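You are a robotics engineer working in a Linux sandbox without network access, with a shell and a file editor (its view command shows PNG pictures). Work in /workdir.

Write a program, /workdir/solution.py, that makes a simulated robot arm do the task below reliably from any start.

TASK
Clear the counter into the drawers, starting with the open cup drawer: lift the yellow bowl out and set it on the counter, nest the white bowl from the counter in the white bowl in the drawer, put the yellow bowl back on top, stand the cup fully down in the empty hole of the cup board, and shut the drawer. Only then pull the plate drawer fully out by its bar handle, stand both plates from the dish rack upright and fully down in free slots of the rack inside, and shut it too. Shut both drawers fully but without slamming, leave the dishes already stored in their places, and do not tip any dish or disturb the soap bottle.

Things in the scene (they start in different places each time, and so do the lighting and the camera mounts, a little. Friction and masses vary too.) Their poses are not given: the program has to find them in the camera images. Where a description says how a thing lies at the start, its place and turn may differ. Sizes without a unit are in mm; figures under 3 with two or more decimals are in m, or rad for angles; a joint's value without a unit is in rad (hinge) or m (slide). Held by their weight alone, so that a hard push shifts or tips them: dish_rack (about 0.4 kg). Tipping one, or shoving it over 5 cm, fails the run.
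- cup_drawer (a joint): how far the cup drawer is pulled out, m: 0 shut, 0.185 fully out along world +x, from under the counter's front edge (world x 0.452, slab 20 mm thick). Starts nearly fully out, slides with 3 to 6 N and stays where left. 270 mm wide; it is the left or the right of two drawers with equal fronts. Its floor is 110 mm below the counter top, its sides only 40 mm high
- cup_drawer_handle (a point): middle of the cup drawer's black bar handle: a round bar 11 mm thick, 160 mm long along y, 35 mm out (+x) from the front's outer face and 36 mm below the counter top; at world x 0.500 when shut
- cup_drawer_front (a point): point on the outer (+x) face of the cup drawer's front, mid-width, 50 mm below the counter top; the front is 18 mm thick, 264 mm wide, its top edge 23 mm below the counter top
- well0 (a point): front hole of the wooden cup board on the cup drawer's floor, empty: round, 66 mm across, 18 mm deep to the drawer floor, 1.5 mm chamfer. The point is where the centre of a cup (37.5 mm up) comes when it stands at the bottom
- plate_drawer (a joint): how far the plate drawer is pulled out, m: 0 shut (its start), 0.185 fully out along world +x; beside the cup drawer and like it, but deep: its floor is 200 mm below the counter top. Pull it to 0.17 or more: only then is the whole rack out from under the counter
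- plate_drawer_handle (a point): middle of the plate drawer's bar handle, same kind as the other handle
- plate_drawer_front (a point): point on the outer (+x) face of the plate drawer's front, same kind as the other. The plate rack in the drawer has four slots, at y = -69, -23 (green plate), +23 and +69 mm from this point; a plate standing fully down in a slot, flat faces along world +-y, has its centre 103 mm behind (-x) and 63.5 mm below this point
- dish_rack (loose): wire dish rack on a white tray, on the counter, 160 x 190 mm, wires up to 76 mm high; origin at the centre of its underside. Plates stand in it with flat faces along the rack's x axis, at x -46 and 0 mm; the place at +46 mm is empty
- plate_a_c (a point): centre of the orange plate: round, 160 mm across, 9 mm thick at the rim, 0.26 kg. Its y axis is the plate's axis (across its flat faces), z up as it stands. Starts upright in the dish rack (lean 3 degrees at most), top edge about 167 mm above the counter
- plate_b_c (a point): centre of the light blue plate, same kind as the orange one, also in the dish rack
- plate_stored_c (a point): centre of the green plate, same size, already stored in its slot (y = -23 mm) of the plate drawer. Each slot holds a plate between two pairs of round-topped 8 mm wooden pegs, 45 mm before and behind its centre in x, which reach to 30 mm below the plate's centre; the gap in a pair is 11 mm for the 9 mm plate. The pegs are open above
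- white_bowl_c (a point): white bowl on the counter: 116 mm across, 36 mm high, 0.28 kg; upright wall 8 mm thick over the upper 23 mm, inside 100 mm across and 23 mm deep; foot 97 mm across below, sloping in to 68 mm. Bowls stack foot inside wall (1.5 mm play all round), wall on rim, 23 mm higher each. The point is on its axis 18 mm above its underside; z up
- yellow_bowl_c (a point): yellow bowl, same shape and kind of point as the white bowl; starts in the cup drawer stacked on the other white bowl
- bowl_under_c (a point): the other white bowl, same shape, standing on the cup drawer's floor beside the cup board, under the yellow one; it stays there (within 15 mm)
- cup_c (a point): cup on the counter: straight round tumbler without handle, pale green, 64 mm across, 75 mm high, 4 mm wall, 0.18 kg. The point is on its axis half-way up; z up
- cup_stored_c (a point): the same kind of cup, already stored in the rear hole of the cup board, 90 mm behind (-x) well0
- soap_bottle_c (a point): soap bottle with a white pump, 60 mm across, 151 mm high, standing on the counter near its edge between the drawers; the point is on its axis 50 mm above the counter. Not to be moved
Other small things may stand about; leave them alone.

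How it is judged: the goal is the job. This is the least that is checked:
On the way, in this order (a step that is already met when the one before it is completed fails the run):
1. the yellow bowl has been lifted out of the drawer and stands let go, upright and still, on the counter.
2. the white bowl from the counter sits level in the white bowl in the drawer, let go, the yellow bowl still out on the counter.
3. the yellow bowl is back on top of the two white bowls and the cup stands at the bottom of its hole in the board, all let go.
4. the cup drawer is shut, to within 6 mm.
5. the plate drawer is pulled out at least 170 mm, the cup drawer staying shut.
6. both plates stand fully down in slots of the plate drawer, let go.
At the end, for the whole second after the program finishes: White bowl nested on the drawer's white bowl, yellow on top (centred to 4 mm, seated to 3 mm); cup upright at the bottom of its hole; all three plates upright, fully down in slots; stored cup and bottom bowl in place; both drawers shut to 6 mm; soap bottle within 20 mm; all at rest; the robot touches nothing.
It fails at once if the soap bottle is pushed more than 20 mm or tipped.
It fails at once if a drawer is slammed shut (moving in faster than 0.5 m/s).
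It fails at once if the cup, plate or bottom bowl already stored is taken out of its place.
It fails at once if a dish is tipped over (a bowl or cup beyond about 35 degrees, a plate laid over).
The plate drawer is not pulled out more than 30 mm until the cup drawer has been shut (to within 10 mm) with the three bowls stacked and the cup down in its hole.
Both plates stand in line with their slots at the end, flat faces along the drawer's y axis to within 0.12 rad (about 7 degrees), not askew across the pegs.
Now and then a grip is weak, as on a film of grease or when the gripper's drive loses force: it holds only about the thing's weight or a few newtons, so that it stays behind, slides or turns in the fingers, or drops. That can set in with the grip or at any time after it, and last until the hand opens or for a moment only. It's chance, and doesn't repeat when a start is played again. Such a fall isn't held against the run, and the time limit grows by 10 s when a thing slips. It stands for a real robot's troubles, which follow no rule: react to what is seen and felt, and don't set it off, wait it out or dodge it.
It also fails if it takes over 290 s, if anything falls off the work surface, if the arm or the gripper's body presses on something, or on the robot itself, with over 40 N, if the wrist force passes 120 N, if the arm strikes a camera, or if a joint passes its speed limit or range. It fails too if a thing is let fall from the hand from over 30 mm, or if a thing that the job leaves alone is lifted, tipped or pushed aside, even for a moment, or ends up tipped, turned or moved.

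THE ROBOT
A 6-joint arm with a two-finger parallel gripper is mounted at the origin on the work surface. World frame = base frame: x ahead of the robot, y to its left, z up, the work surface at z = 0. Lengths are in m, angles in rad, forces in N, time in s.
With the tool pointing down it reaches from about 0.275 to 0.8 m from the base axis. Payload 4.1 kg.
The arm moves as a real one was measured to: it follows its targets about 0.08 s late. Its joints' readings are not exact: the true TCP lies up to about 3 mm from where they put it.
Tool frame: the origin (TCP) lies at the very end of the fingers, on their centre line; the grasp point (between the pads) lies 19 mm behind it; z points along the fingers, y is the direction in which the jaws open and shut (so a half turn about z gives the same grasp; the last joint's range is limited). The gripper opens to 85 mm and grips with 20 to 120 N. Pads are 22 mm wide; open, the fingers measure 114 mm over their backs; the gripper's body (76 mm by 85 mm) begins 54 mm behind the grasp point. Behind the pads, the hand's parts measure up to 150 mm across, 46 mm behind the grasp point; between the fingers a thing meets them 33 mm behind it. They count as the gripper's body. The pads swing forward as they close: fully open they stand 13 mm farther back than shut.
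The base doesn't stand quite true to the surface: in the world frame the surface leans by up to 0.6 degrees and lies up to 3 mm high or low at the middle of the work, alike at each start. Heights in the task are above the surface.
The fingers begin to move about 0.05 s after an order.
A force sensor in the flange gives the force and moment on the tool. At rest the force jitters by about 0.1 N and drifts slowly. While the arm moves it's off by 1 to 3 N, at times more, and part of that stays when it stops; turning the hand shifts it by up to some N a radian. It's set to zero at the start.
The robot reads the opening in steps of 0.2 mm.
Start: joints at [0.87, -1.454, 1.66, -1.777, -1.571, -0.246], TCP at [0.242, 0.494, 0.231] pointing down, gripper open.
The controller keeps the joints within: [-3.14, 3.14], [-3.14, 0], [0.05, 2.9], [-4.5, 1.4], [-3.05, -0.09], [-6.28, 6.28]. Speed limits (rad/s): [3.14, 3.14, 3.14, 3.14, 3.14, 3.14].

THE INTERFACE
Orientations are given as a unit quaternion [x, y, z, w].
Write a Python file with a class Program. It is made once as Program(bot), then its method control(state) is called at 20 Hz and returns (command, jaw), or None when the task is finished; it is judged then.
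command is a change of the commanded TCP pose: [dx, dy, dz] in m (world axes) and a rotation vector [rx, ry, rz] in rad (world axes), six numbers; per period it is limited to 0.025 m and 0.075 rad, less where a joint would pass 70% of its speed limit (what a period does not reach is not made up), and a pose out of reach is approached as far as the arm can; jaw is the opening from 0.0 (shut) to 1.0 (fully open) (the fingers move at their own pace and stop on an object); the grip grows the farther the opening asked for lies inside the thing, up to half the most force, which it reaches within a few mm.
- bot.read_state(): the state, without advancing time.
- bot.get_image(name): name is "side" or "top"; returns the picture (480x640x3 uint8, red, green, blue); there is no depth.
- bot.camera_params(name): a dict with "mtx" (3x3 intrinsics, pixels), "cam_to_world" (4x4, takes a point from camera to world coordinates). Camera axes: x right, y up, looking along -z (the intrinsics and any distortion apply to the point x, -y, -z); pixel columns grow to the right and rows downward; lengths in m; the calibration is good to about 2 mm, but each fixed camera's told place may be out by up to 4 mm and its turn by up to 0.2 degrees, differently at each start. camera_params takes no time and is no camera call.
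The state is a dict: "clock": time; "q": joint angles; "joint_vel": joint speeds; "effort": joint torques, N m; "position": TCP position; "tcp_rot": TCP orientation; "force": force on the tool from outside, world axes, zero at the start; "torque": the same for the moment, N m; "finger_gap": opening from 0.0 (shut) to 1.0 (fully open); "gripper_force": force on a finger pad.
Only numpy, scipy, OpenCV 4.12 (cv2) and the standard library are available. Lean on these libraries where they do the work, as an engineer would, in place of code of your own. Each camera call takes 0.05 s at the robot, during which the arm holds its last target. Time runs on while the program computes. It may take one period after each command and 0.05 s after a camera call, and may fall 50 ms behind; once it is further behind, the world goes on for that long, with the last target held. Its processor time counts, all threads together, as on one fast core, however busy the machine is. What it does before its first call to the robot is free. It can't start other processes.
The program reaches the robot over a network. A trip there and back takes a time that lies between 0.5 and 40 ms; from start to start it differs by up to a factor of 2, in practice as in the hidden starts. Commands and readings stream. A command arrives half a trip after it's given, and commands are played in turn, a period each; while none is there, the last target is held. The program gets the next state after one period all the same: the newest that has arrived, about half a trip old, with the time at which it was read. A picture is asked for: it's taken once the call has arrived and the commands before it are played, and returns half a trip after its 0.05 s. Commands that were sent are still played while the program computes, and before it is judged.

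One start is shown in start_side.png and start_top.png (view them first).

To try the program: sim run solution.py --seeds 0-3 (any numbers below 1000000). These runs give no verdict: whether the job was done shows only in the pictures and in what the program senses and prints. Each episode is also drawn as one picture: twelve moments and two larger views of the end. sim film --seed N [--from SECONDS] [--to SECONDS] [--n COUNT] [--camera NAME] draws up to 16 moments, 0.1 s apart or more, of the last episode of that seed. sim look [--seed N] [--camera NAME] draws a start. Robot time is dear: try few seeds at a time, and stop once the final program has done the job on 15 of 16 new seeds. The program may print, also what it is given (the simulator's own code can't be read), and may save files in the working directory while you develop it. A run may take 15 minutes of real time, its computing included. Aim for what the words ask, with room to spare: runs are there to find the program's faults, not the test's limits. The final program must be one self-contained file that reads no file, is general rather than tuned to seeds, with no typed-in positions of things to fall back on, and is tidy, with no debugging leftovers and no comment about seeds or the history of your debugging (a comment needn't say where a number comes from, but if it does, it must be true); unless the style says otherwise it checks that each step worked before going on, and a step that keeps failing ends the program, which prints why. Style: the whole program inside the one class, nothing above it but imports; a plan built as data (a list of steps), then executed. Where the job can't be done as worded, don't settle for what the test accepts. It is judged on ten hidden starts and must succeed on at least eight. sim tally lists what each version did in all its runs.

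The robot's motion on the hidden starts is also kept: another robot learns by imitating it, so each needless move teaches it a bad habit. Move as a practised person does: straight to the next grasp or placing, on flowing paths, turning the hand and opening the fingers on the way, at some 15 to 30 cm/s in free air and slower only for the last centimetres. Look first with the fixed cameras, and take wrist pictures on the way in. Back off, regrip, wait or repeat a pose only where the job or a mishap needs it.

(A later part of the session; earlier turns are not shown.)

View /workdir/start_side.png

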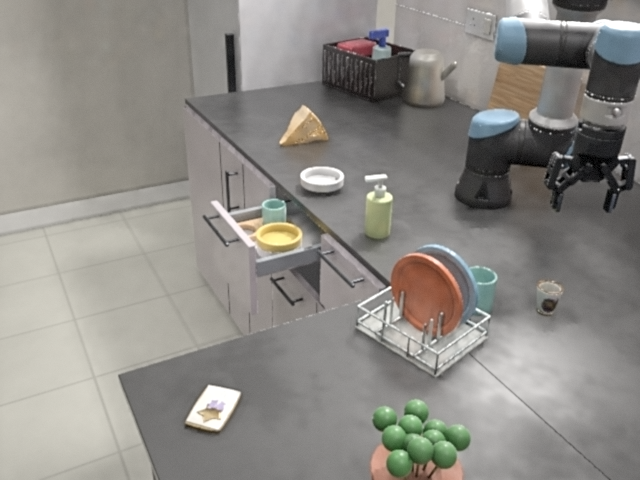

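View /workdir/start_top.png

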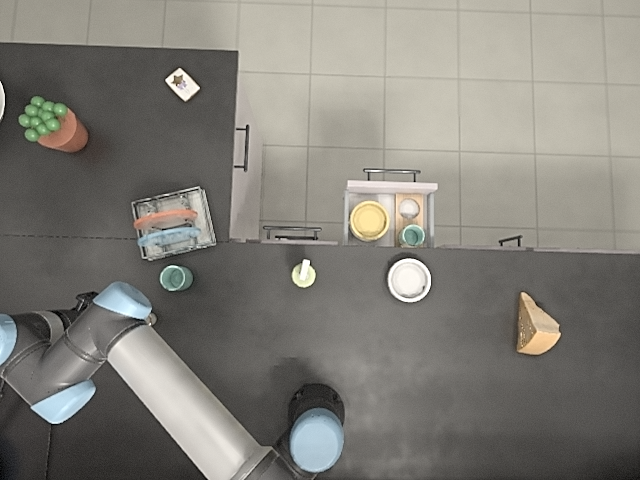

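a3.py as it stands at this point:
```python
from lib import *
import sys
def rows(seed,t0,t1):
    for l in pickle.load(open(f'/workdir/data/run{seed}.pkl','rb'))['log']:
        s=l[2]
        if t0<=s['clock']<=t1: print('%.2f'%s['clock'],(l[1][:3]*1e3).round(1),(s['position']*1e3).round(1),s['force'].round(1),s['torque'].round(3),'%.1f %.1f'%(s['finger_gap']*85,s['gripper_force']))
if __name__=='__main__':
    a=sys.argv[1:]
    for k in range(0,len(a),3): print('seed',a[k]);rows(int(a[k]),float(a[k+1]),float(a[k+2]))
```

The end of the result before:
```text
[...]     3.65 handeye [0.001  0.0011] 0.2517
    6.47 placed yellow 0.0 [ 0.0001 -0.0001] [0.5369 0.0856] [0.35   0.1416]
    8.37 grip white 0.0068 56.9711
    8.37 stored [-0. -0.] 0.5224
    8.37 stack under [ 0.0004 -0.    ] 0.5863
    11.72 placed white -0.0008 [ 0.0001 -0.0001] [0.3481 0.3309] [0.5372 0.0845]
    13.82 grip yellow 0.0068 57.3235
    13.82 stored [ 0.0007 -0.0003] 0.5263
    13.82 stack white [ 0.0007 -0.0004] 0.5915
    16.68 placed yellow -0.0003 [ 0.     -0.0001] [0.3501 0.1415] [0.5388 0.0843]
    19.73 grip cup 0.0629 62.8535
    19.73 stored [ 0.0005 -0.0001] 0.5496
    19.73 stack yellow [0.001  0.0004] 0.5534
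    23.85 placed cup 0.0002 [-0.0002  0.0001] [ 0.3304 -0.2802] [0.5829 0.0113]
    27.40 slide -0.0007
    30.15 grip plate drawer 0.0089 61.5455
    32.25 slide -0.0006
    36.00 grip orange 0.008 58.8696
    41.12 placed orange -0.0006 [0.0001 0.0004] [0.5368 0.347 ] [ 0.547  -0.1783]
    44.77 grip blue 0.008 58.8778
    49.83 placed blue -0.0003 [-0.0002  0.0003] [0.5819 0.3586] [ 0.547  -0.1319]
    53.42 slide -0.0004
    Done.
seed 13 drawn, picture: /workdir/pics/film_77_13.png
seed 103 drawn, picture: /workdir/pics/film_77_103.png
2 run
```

```bash
cd /workdir && python3 a3.py 103 4.15 7.0 | cut -c1-170
```

```text
seed 103
4.19 [ 535.4 -191.3  -68. ] [ 535.5 -190.8  -67.7] [-1.7 -3.   0.6] [-0.277  0.097 -0.055] 23.3 0.0
4.24 [ 535.4 -191.3  -68. ] [ 535.7 -191.   -67.6] [ -0.1 -18.1   0.1] [-4.66  -0.229 -0.133] 15.9 8.8
4.29 [ 535.4 -191.3  -68. ] [ 536.1 -193.5  -66.7] [ -0.1 -40.4   3.3] [-10.091  -0.378  -0.18 ] 8.7 18.8
4.34 [ 535.4 -191.3  -68. ] [ 536.1 -194.2  -66.4] [ -2.2 -28.9   1.9] [-7.331  0.249  0.106] 6.7 57.0
4.39 [ 535.4 -194.8  -66.6] [ 536.1 -194.2  -66.4] [ -2.2 -28.2   1.7] [-7.223  0.241  0.092] 6.7 56.9
4.51 [ 535.4 -194.8  -64.1] [ 536.  -194.3  -66.4] [ -0.9 -26.1   1.3] [-6.738 -0.051 -0.075] 6.7 59.4
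4.56 [ 535.4 -194.8  -64.1] [ 535.9 -194.8  -66. ] [-0.5 -9.7 -1.3] [-2.367 -0.148 -0.122] 7.4 31.6
4.61 [ 535.4 -194.8  -65.3] [ 535.6 -194.9  -65. ] [-0.7 -7.6 -0.6] [-1.73  -0.192 -0.165] 8.5 8.9
4.66 [ 535.4 -194.8  -66.5] [ 535.7 -195.   -63.9] [-0.8 -5.4 -0.2] [-1.163 -0.082 -0.109] 8.5 6.3
4.71 [ 535.4 -194.8  -67.7] [ 535.8 -195.   -64.1] [-0.3 -6.   0.7] [-1.271 -0.076 -0.107] 8.5 6.2
4.76 [ 535.4 -194.8  -68. ] [ 535.8 -195.   -65.1] [-0.7 -5.8  0.7] [-1.369 -0.078 -0.115] 8.5 6.1
4.81 [ 535.4 -194.8  -68. ] [ 535.8 -194.9  -66.2] [-0.1 -6.9  0.3] [-1.457 -0.125 -0.117] 8.5 6.1
4.86 [ 535.4 -194.8  -68. ] [ 535.7 -194.9  -67. ] [-0.4 -7.2  0.2] [-1.514 -0.156 -0.134] 8.7 6.1
4.91 [ 535.4 -194.8  -68. ] [ 535.7 -194.6  -67.4] [-1.  -1.6 -0.3] [-0.039  0.033 -0.048] 12.2 0.0
4.96 [ 535.4 -194.8  -68. ] [ 535.6 -194.3  -67.7] [-1.4 -1.7 -0.2] [-0.056  0.057 -0.055] 19.4 0.0
5.01 [ 535.4 -194.8  -68. ] [ 535.6 -194.2  -67.7] [-1.1 -1.6 -0.2] [-0.064  0.04  -0.051] 26.8 0.0
5.06 [ 535.4 -194.8  -68. ] [ 535.6 -194.2  -67.7] [-1.1 -1.6 -0.1] [-0.071  0.043 -0.055] 33.3 0.0
5.11 [ 535.4 -194.8  -68. ] [ 535.6 -194.2  -67.7] [-1.1 -1.8 -0.5] [-0.071  0.05  -0.052] 34.1 0.0
5.16 [ 535.4 -194.8  -68. ] [ 535.6 -194.2  -67.7] [-1.1 -1.6 -0.5] [-0.066  0.044 -0.051] 30.5 0.0
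5.21 [ 535.4 -194.8  -68. ] [ 535.6 -194.2  -67.7] [-1.2 -1.7 -0.3] [-0.077  0.05  -0.053] 23.1 0.0
5.26 [ 535.4 -194.8  -68. ] [ 535.6 -194.2  -67.7] [-1.  -1.7 -0.4] [-0.067  0.043 -0.05 ] 15.7 0.0
5.31 [ 535.4 -194.8  -68. ] [ 535.6 -194.5  -67.6] [ -1.2 -21.    0.8] [-4.862 -0.081 -0.154] 8.5 11.9
5.36 [ 535.4 -194.8  -68. ] [ 535.8 -195.   -67.3] [-0.5 -8.2 -0.5] [-1.845 -0.157 -0.113] 6.7 56.0
5.41 [ 535.4 -194.8  -66.6] [ 535.8 -195.   -67.3] [-0.7 -8.1 -0.5] [-1.795 -0.184 -0.144] 6.7 56.0
5.46 [ 535.4 -194.8  -64.1] [ 535.8 -195.   -67.3] [-0.4 -8.1 -0.9] [-1.844 -0.195 -0.137] 6.7 56.0
5.51 [ 535.4 -194.8  -59.3] [ 535.7 -195.   -66.7] [-0.1 -8.6 -2. ] [-1.886 -0.268 -0.163] 6.7 60.2
5.56 [ 535.3 -194.8  -52.5] [ 535.5 -194.9  -65.1] [ 0.3 -6.4 -4.3] [-1.479 -0.229 -0.126] 6.7 60.0
5.61 [ 535.4 -194.8  -59.1] [ 535.3 -194.8  -61.8] [-0.6 -7.5 -2.8] [-1.813 -0.133 -0.078] 8.1 14.3
5.66 [ 535.4 -194.8  -57.1] [ 535.4 -195.   -56.7] [-2.1 -5.8  2.7] [-1.213  0.134 -0.061] 8.3 5.9
5.71 [ 535.4 -194.8  -57.1] [ 536.2 -195.1  -55.7] [-0.9 -4.1  1.6] [-1.021  0.023 -0.045] 8.3 4.2
5.76 [ 535.4 -194.8  -57.1] [ 535.7 -194.6  -56.8] [-1.9 -0.5 -0.8] [-0.023  0.09  -0.065] 11.8 0.0
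5.81 [ 535.4 -194.8  -57.1] [ 535.6 -194.3  -56.8] [-1.3 -1.4  0. ] [-0.063  0.065 -0.065] 19.1 0.0
5.86 [ 535.4 -194.8  -58.1] [ 535.6 -194.3  -56.7] [-1.7 -1.2  0.4] [-0.07   0.063 -0.068] 26.5 0.0
5.91 [ 535.4 -194.8  -59.9] [ 535.6 -194.3  -56.7] [-1.5 -1.3  0.3] [-0.07   0.068 -0.062] 33.1 0.0
5.96 [ 535.4 -194.8  -62.5] [ 535.7 -194.3  -57.2] [-1.3 -1.2  0.8] [-0.081  0.044 -0.05 ] 34.1 0.0
6.01 [ 535.4 -194.8  -65.1] [ 535.7 -194.3  -58.5] [-1.5 -1.2 -0.2] [-0.065  0.062 -0.067] 34.1 0.0
6.06 [ 535.4 -194.8  -66.9] [ 535.7 -194.3  -60.5] [-1.9 -1.7  0.3] [-0.074  0.064 -0.061] 34.1 0.0
6.11 [ 535.4 -194.8  -68. ] [ 535.7 -194.3  -63. ] [-1.1 -1.8 -0.3] [-0.078  0.052 -0.06 ] 34.1 0.0
6.16 [ 535.4 -194.8  -68. ] [ 535.6 -194.2  -65.2] [-1.4 -1.8 -0.2] [-0.092  0.055 -0.063] 34.1 0.0
6.21 [ 535.4 -194.8  -68. ] [ 535.5 -194.2  -66.8] [-1.4 -1.6  0.2] [-0.088  0.041 -0.062] 34.1 0.0
6.26 [ 535.4 -194.8  -68. ] [ 535.5 -194.1  -67.6] [-1.2 -1.5 -0.2] [-0.079  0.052 -0.058] 30.5 0.0
6.31 [ 535.4 -194.8  -68. ] [ 535.5 -194.2  -67.7] [-1.3 -1.3 -0.1] [-0.082  0.056 -0.057] 23.1 0.0
6.36 [ 535.4 -194.8  -68. ] [ 535.6 -194.2  -67.7] [-1.4 -1.5 -0.3] [-0.071  0.046 -0.058] 15.7 0.0
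6.41 [ 535.4 -194.8  -68. ] [ 535.6 -194.4  -67.7] [ -2.  -19.4   0. ] [-4.753  0.138 -0.061] 8.5 11.9
6.46 [ 535.4 -194.8  -68. ] [ 535.8 -195.   -67.4] [-0.3 -7.4 -0.1] [-1.688 -0.128 -0.106] 6.7 56.1
6.51 [ 535.4 -194.8  -66.6] [ 535.8 -195.   -67.4] [-0.4 -7.3  0.1] [-1.645 -0.147 -0.121] 6.7 56.1
6.56 [ 535.4 -194.8  -64.1] [ 535.7 -195.   -67.4] [-0.3 -7.2 -0.7] [-1.692 -0.172 -0.125] 6.7 56.1
6.61 [ 535.4 -194.8  -59.3] [ 535.6 -194.9  -66.8] [-0.5 -7.1 -2.2] [-1.626 -0.197 -0.15 ] 6.7 56.1
6.66 [ 535.3 -194.8  -52.5] [ 535.5 -194.8  -65.1] [-0.4 -6.1 -4.9] [-1.504 -0.179 -0.136] 6.7 56.7
6.71 [ 535.2 -194.9  -43.9] [ 535.2 -194.7  -61.9] [-0.8 -6.8 -5.7] [-1.6    0.023 -0.064] 6.7 57.1
6.76 [ 534.8 -195.   -33.3] [ 535.1 -194.4  -56.7] [-1.5 -2.6 -3.5] [-0.187  0.054 -0.068] 6.7 56.1
6.81 [ 533.8 -195.4  -20.8] [ 534.9 -194.3  -49.4] [-2.3 -1.5 -4.2] [-0.222  0.033 -0.067] 6.7 56.3
6.86 [ 531.8 -196.1   -7.2] [ 534.7 -194.4  -40.1] [-1.7 -2.3 -4.5] [-0.238  0.011 -0.074] 6.7 56.3
6.91 [ 528.7 -197.1    6.1] [ 534.  -194.8  -28.8] [ 0.1 -1.7 -5.2] [-0.199 -0.047 -0.053] 6.7 56.3
6.96 [ 524.4 -198.6   18.8] [ 532.7 -195.4  -16.1] [ 0.2 -0.4 -4.9] [-0.18  -0.059 -0.057] 6.7 56.3
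```

```bash
cd /workdir && awk 'length>120{print FILENAME": "FNR}' solution.py; grep -c note solution.py; md5sum solution.py; sim run solution.py --seeds 200-207 2>&1 | tee final_b.log
```

```text
0
0c8af0d7d9af989273ddbfa814976b32  solution.py
seed 200: ran (55.11 s, 0.29 s of it while the program computed)
  peaks (forces smoothed over 0.04 s; joint_speed as a share of its limit): {'wrist_N': 25.54, 'joint_speed': 0.43}
  printed:
    Done.
seed 201: ran (59.65 s, 0.3 s of it while the program computed)
  peaks (forces smoothed over 0.04 s; joint_speed as a share of its limit): {'wrist_N': 25.24, 'joint_speed': 0.34}
  printed:
    16.2 s, yellow: the grip is weak.
    Done.
seed 202: ran (58.3 s, 0.29 s of it while the program computed)
  peaks (forces smoothed over 0.04 s; joint_speed as a share of its limit): {'wrist_N': 26.36, 'joint_speed': 0.31}
  printed:
    20.4 s, cup: the grip is weak.
    Done.
seed 203: ran (59.57 s, 0.28 s of it while the program computed)
  peaks (forces smoothed over 0.04 s; joint_speed as a share of its limit): {'wrist_N': 24.5, 'joint_speed': 0.31}
  printed:
    Done.
seed 204: ran (58.33 s, 0.27 s of it while the program computed)
  peaks (forces smoothed over 0.04 s; joint_speed as a share of its limit): {'wrist_N': 26.38, 'joint_speed': 0.34}
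  printed:
    Done.
seed 205: ran (54.86 s, 0.29 s of it while the program computed)
  peaks (forces smoothed over 0.04 s; joint_speed as a share of its limit): {'wrist_N': 25.89, 'joint_speed': 0.43}
  printed:
    Done.
seed 206: ran (58.28 s, 0.27 s of it while the program computed)
  peaks (forces smoothed over 0.04 s; joint_speed as a share of its limit): {'wrist_N': 22.84, 'joint_speed': 0.36}
  printed:
    Done.
seed 207: ran (54.85 s, 0.27 s of it while the program computed)
  peaks (forces smoothed over 0.04 s; joint_speed as a share of its limit): {'wrist_N': 25.35, 'joint_speed': 0.4}
  printed:
    Done.
seed 200 drawn, picture: /workdir/pics/film_85_200.png
seed 201 drawn, picture: /workdir/pics/film_85_201.png
seed 202 drawn, picture: /workdir/pics/film_85_202.png
seed 203 drawn, picture: /workdir/pics/film_85_203.png
seed 204 drawn, picture: /workdir/pics/film_85_204.png
seed 205 drawn, picture: /workdir/pics/film_85_205.png
seed 206 drawn, picture: /workdir/pics/film_85_206.png
seed 207 drawn, picture: /workdir/pics/film_85_207.png
8 run
```

```bash
cd /workdir && sim run solution.py --seeds 208-215 2>&1 | tee final_c.log
```

```text
seed 208: ran (58.92 s, 0.29 s of it while the program computed)
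  peaks (forces smoothed over 0.04 s; joint_speed as a share of its limit): {'wrist_N': 24.07, 'joint_speed': 0.31}
  printed:
    46.9 s, blue: the grip is weak.
    Done.
seed 209: ran (56.2 s, 0.28 s of it while the program computed)
  peaks (forces smoothed over 0.04 s; joint_speed as a share of its limit): {'wrist_N': 27.34, 'joint_speed': 0.33}
  printed:
    Done.
seed 210: ran (54.5 s, 0.28 s of it while the program computed)
  peaks (forces smoothed over 0.04 s; joint_speed as a share of its limit): {'wrist_N': 26.06, 'joint_speed': 0.41}
  printed:
    Done.
seed 211: ran (55.05 s, 0.28 s of it while the program computed)
  peaks (forces smoothed over 0.04 s; joint_speed as a share of its limit): {'wrist_N': 25.9, 'joint_speed': 0.4}
  printed:
    Done.
seed 212: ran (59.59 s, 0.28 s of it while the program computed)
  peaks (forces smoothed over 0.04 s; joint_speed as a share of its limit): {'wrist_N': 25.18, 'joint_speed': 0.31}
  printed:
    8.9 s, white: the grip is weak.
    15.7 s, yellow: the grip is weak.
    Done.
seed 213: ran (56.52 s, 0.29 s of it while the program computed)
  peaks (forces smoothed over 0.04 s; joint_speed as a share of its limit): {'wrist_N': 25.79, 'joint_speed': 0.41}
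  printed:
    Done.
seed 214: ran (59.85 s, 0.28 s of it while the program computed)
  peaks (forces smoothed over 0.04 s; joint_speed as a share of its limit): {'wrist_N': 24.94, 'joint_speed': 0.3}
  printed:
    22.3 s, cup: the grip is weak.
    Done.
seed 215: ran (58.42 s, 0.28 s of it while the program computed)
  peaks (forces smoothed over 0.04 s; joint_speed as a share of its limit): {'wrist_N': 25.83, 'joint_speed': 0.32}
  printed:
    Done.
seed 208 drawn, picture: /workdir/pics/film_93_208.png
seed 209 drawn, picture: /workdir/pics/film_93_209.png
seed 210 drawn, picture: /workdir/pics/film_93_210.png
seed 211 drawn, picture: /workdir/pics/film_93_211.png
seed 212 drawn, picture: /workdir/pics/film_93_212.png
seed 213 drawn, picture: /workdir/pics/film_93_213.png
seed 214 drawn, picture: /workdir/pics/film_93_214.png
seed 215 drawn, picture: /workdir/pics/film_93_215.png
8 run
```

```bash
cd /workdir && python3 - <<'E'
import re,subprocess,cv2,numpy as np
log=open('final_b.log').read()+open('final_c.log').read()
T={int(s):float(t) for s,t in re.findall(r'seed (\d+): ran \(([\d.]+)',log)}
pics=dict((int(s),p) for s,p in re.findall(r'seed (\d+) drawn, picture: (\S+)',log))
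ends=[]
for s in T:
    im=cv2.imread(pics[s]); e=im[675:,600:][100:400,150:500].copy()
    cv2.putText(e,str(s),(5,20),0,0.7,(0,255,255),2); ends.append(e)
cv2.imwrite('ends.png',np.vstack([np.hstack(ends[i:i+4]) for i in range(0,16,4)]))
o=subprocess.run(f'sim film --seed 200 --from {T[200]-4.6} --to {T[200]-3.6} --n 2 --camera top',shell=True,capture_output=True,text=True);print(o.stdout,o.stderr)
print(cv2.imread(o.stdout.split()[-1]).shape)
E
```

View /workdir/ends.png

```text
picture: /workdir/pics/part_7_200.png
 
(450, 1200, 3)
```

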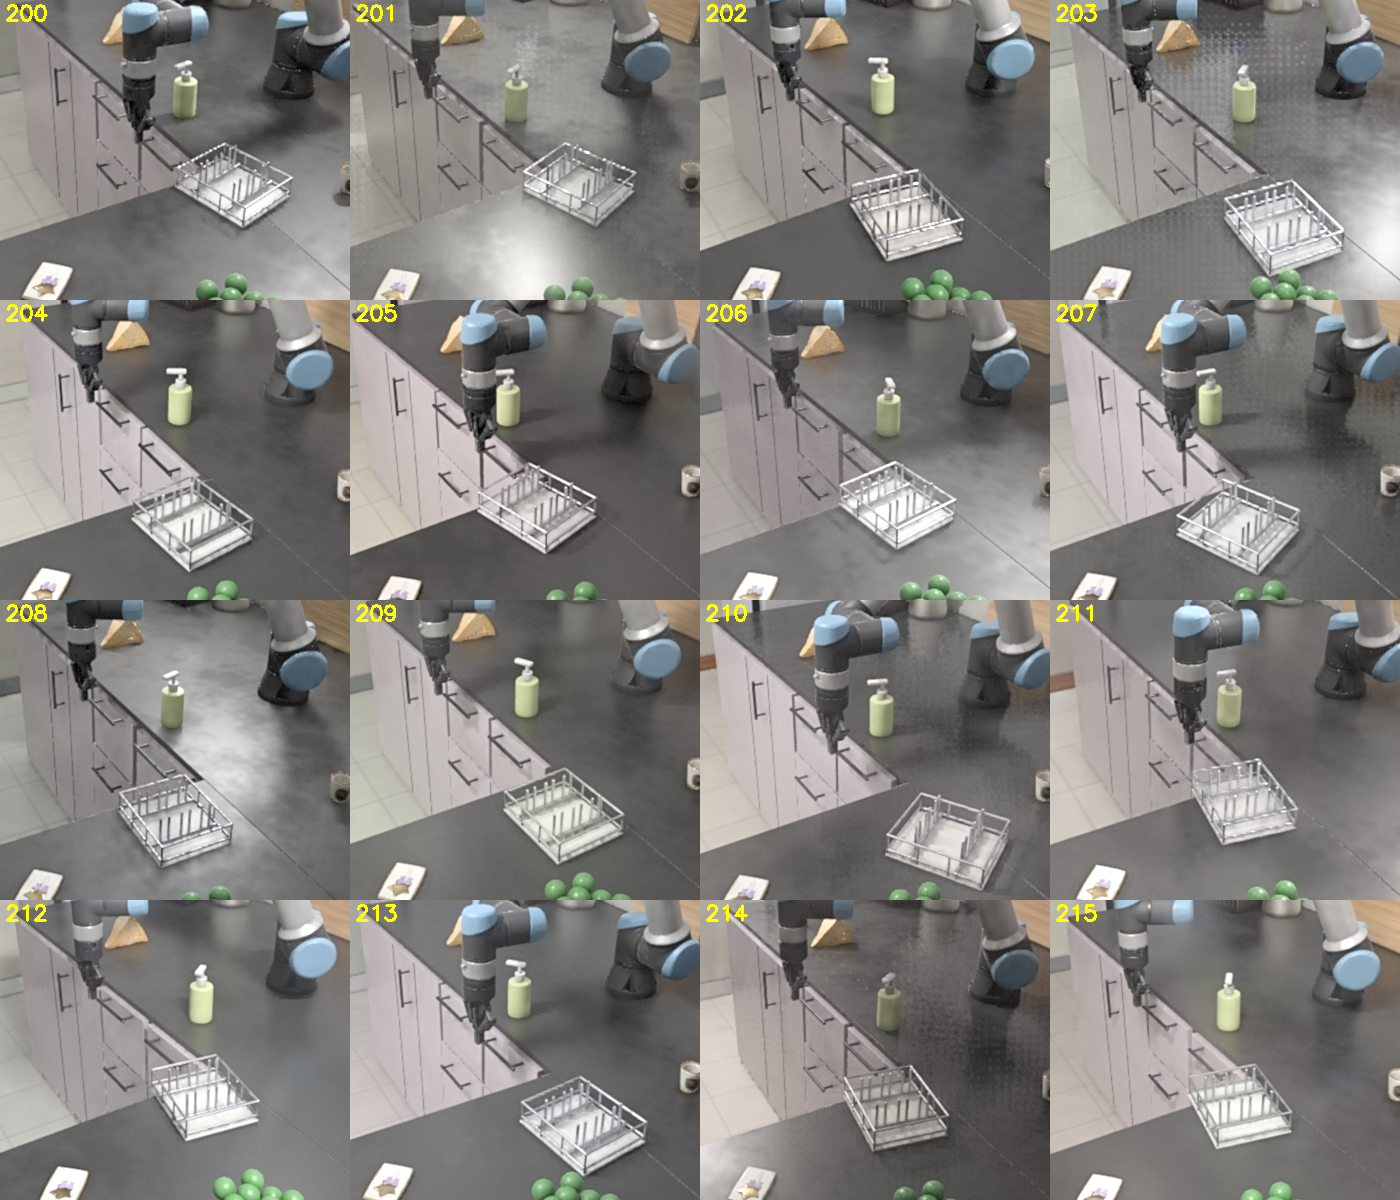

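```bash
cd /workdir && python3 - <<'E'
import re,subprocess,cv2,numpy as np
log=open('final_b.log').read()+open('final_c.log').read()
T={int(s):float(t) for s,t in re.findall(r'seed (\d+): ran \(([\d.]+)',log)}
left={200,205,207,210,211,213}
A=[];B=[]
for s in T:
    t0=T[s]-(28.2 if s in left else 30.4)-(1.5 if s==208 else 0)
    o=subprocess.run(f'sim film --seed {s} --from {t0:.1f} --to {T[s]-3.3:.1f} --n 2 --camera side',shell=True,capture_output=True,text=True)
    im=cv2.imread(o.stdout.split()[-1])
    for L,x in((A,0),(B,600)):
        e=cv2.resize(im[150:320,x+170:x+400],None,fx=1.6,fy=1.6,interpolation=cv2.INTER_CUBIC)
        cv2.putText(e,str(s),(5,20),0,0.7,(0,255,255),2);L.append(e)
for n,L in(('cupd',A),('plated',B)):
    cv2.imwrite(n+'.png',np.vstack([np.hstack(L[i:i+4]) for i in range(0,16,4)]))
E
sim tally; md5sum solution.py
```

View /workdir/cupd.png

View /workdir/plated.png

```text
versions 1-4: 29 runs
version 5, dev.py: 4 runs, on seeds 0-3; peak wrist force 42 N, highest fall 1 mm, largest shift of a thing to be left alone 2 mm
version 6, dev.py: 1 runs, on seeds 4; peak wrist force 17 N, highest fall 0 mm, largest shift of a thing to be left alone 0 mm
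version 7, dev.py: 6 runs, on seeds 1,4-8; peak wrist force 29 N, highest fall 0 mm, largest shift of a thing to be left alone 1 mm
version 8, dev.py: 3 runs, on seeds 0,2,5; peak wrist force 13 N, highest fall 0 mm, largest shift of a thing to be left alone 0 mm
version 9, dev.py: 8 runs, on seeds 9-16; peak wrist force 26 N, highest fall 16 mm, largest shift of a thing to be left alone 2 mm
version 10, dev.py: 4 runs, on seeds 0-3; peak wrist force 127 N, highest fall 554 mm, largest shift of a thing to be left alone 2 mm
version 11, dev.py: 8 runs, on seeds 17-24; peak wrist force 28 N, highest fall 10 mm, largest shift of a thing to be left alone 2 mm
version 12, dev.py: 2 runs, on seeds 0-1; peak wrist force 31 N, highest fall 2 mm, largest shift of a thing to be left alone 0 mm
version 13, solution.py: 8 runs, on seeds 100-107; peak wrist force 46 N, highest fall 0 mm, largest shift of a thing to be left alone 2 mm
version 14, dev.py: 2 runs, on seeds 103,106; peak wrist force 28 N, highest fall 0 mm, largest shift of a thing to be left alone 1 mm
version 15, dev.py: 2 runs, on seeds 13,103; peak wrist force 28 N, highest fall 0 mm, largest shift of a thing to be left alone 1 mm
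version 16, solution.py as it stands: 16 runs, on seeds 200-215; peak wrist force 27 N, highest fall 3 mm, largest shift of a thing to be left alone 4 mm
0c8af0d7d9af989273ddbfa814976b32  solution.py
```

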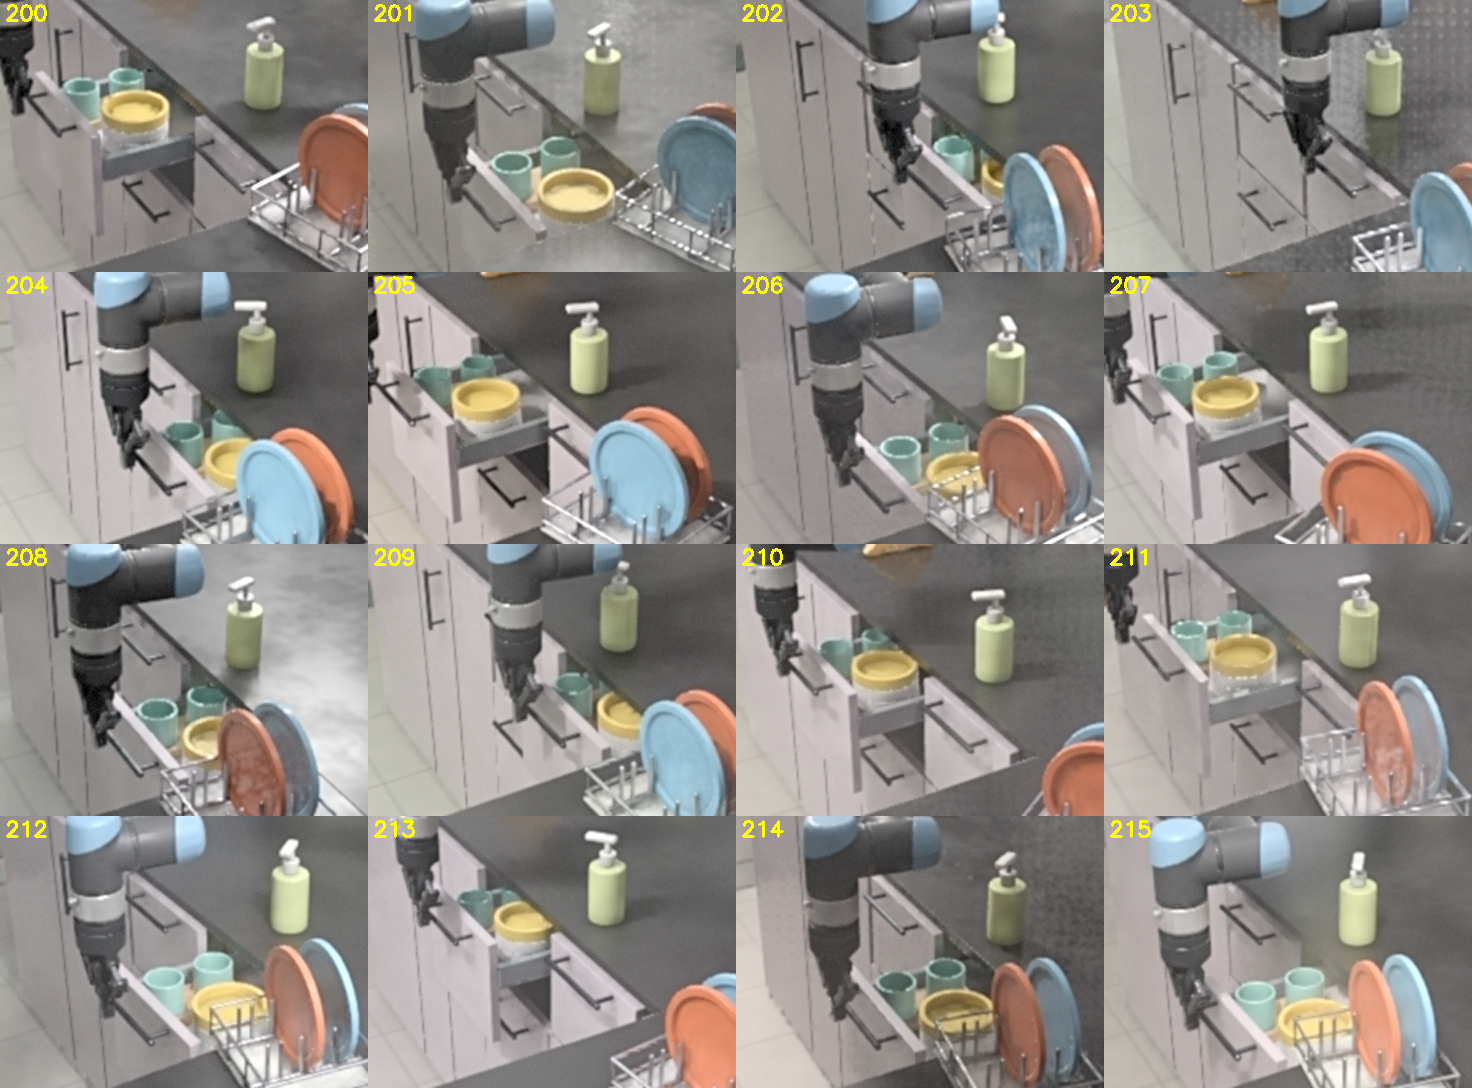

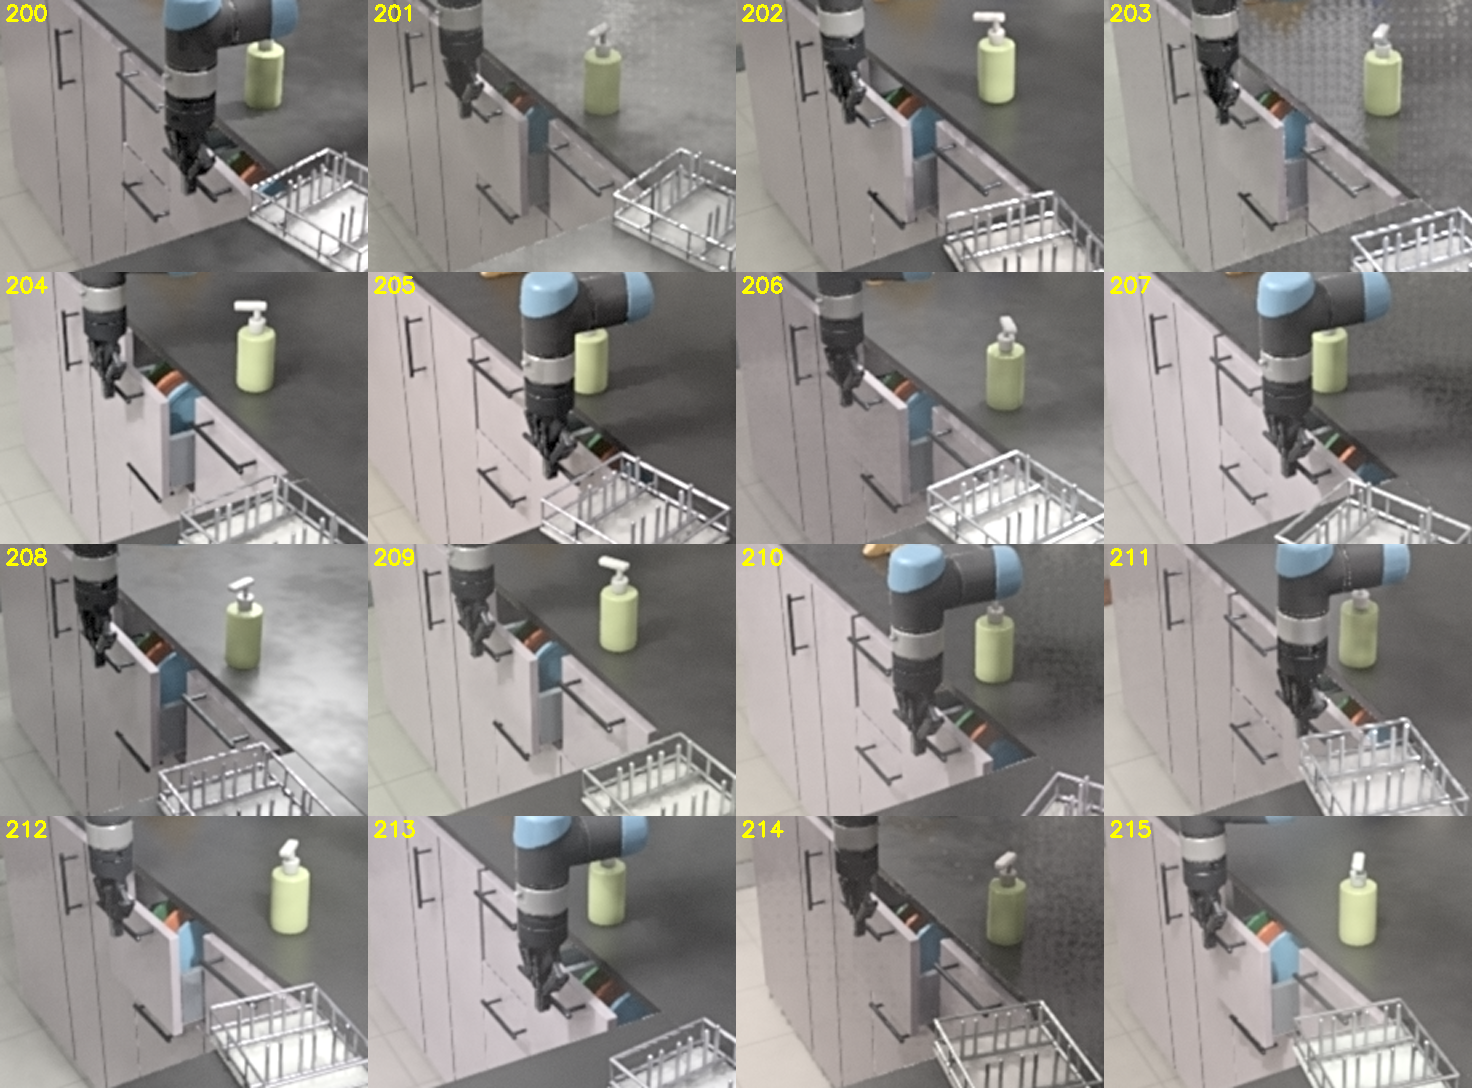

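```bash
cd /workdir && sim film --seed 203 --from 26.5 --to 27.5 --n 2 --camera side; python3 - <<'E'
import re,subprocess,cv2,numpy as np
log=open('final_b.log').read()+open('final_c.log').read()
T={int(s):float(t) for s,t in re.findall(r'seed (\d+): ran \(([\d.]+)',log)}
L=[]
for s in T:
    o=subprocess.run(f'sim film --seed {s} --from 0 --to {T[s]:.1f} --n 2 --camera side',shell=True,capture_output=True,text=True)
    im=cv2.imread(o.stdout.split()[-1]);a,b=im[:,:600],im[:,600:]
    cv2.imwrite(f'data/se{s}.png',im)
    d=cv2.absdiff(cv2.GaussianBlur(a,(0,0),.8),cv2.GaussianBlur(b,(0,0),.8)).max(2)
    e=cv2.addWeighted(b,0.35,cv2.cvtColor(np.clip(d.astype(int)*4,0,255).astype(np.uint8),cv2.COLOR_GRAY2BGR),1,0)[90:420,160:560].copy()
    cv2.putText(e,str(s),(5,20),0,0.7,(0,255,255),2);L.append(e)
cv2.imwrite('diff.png',np.vstack([np.hstack(L[i:i+4]) for i in range(0,16,4)]))
E
```

View /workdir/diff.png

```text
picture: /workdir/pics/part_24_203.png
```

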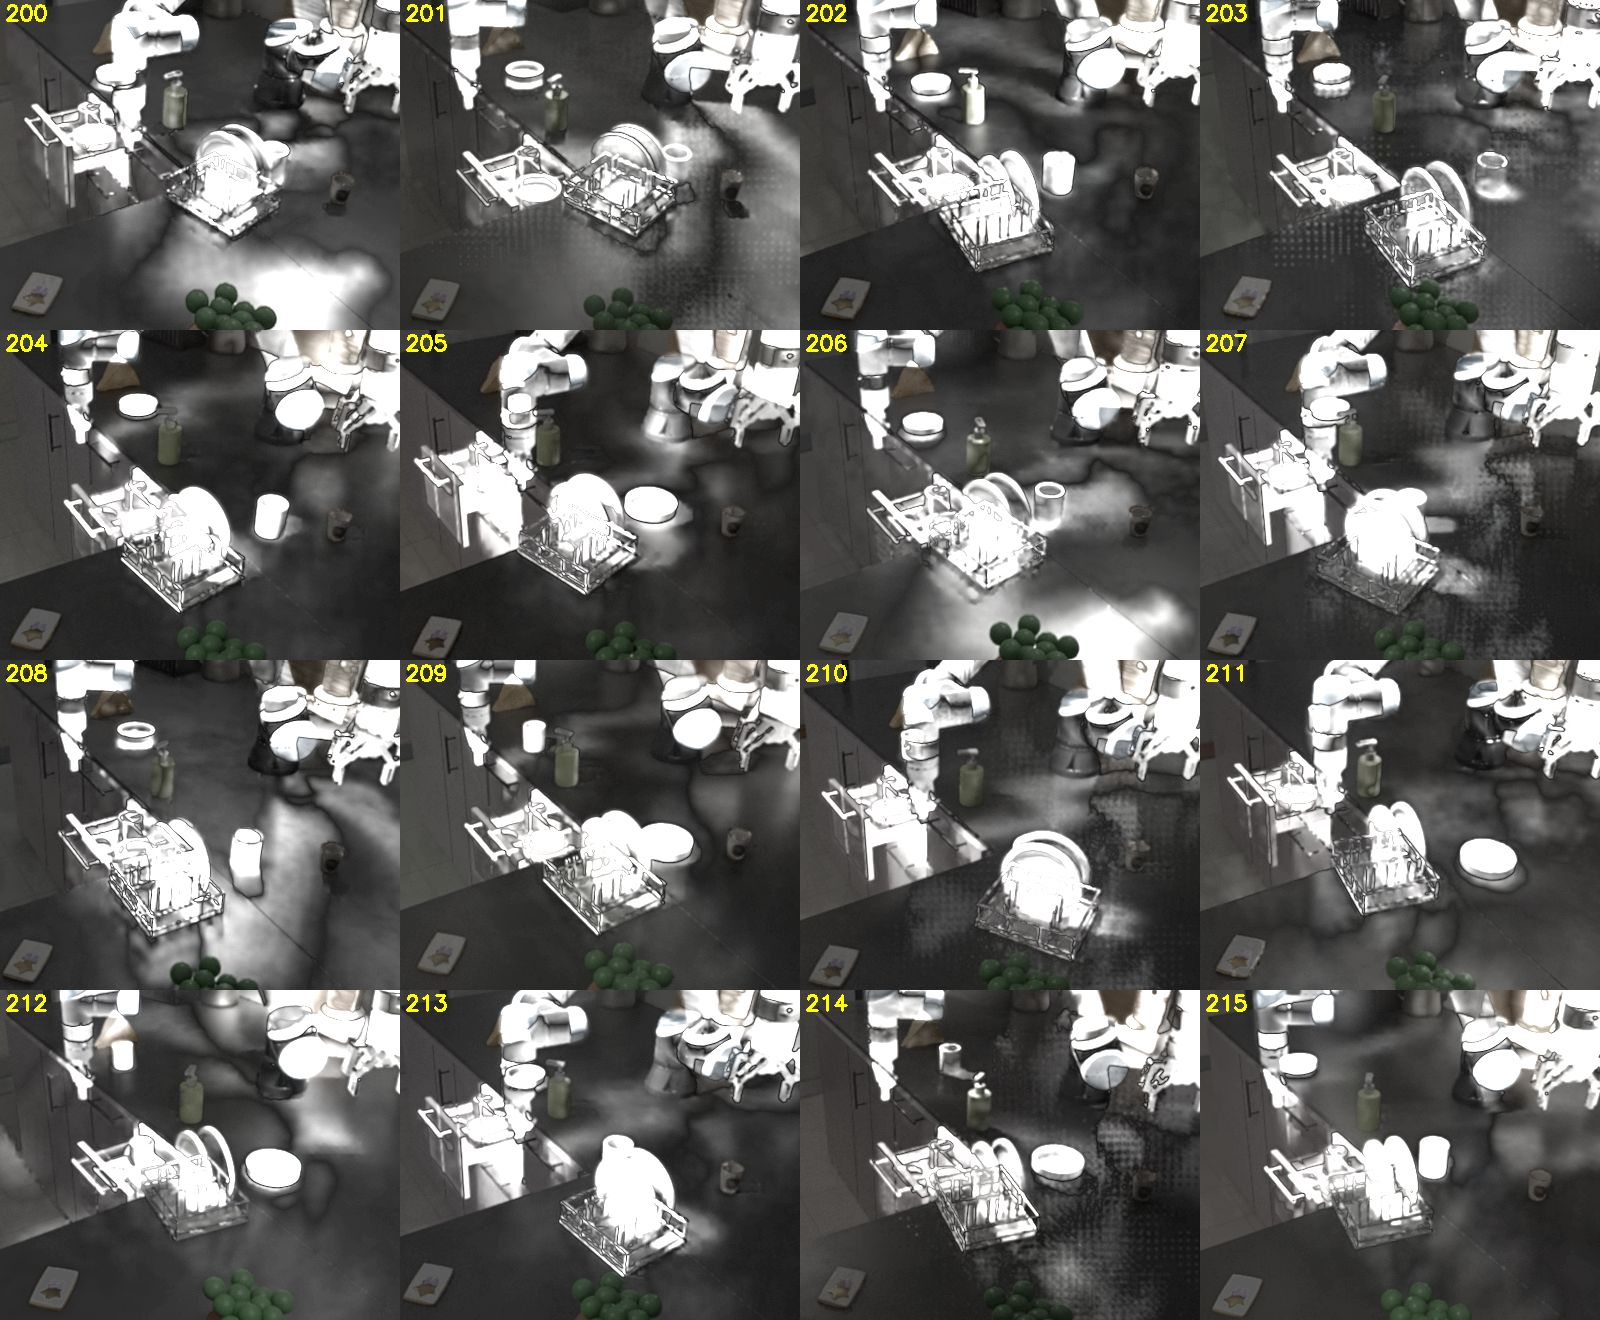

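```bash
cd /workdir && python3 - <<'E'
import cv2,numpy as np
R=[]
for s in (202,214):
    im=cv2.imread(f'data/se{s}.png')
    for x in (0,600):
        e=cv2.resize(im[145:225,x+305:x+365],None,fx=5,fy=5,interpolation=cv2.INTER_CUBIC)
        for k in range(0,400,50): cv2.line(e,(k,0),(k,400),(0,0,255),1);cv2.line(e,(0,k),(400,k),(0,0,255),1)
        R.append(e)
cv2.imwrite('chk.png',np.vstack([np.hstack(R),cv2.imread('pics/part_24_203.png')]))
E
```

View /workdir/chk.png

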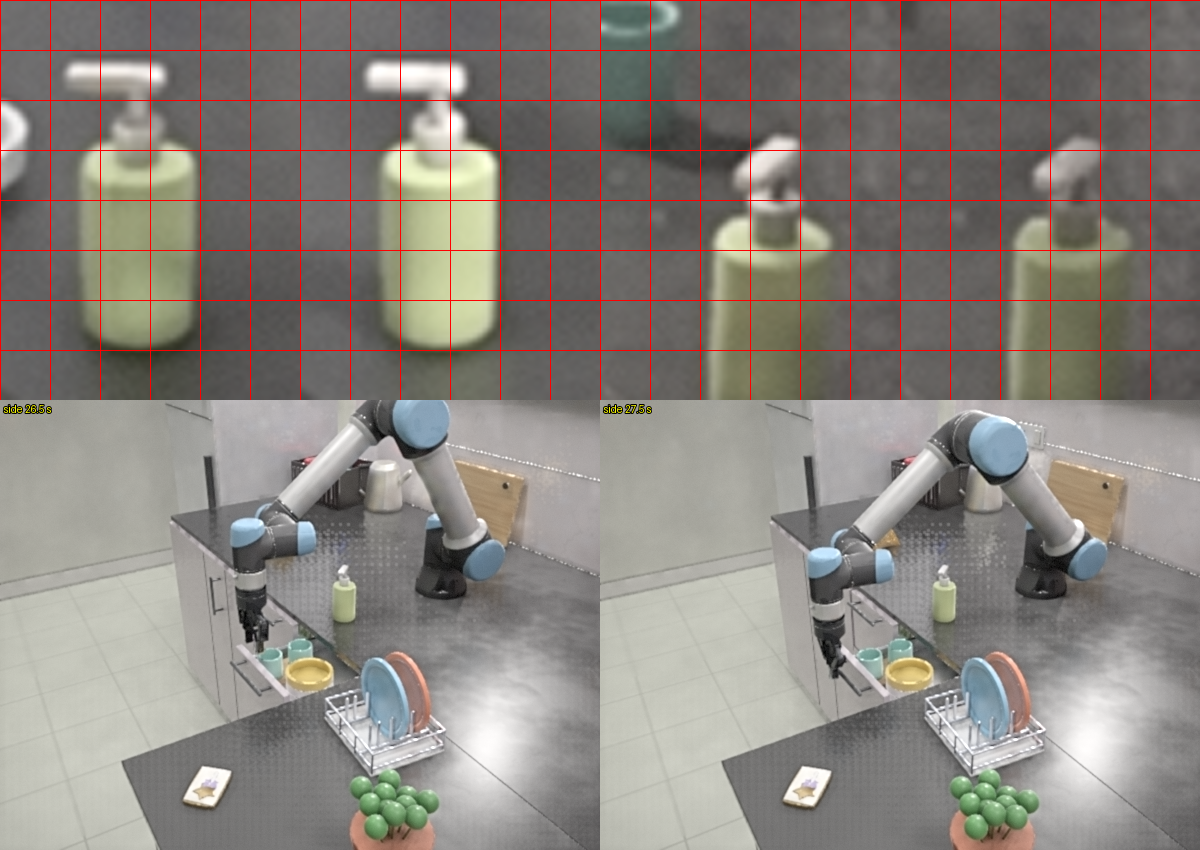

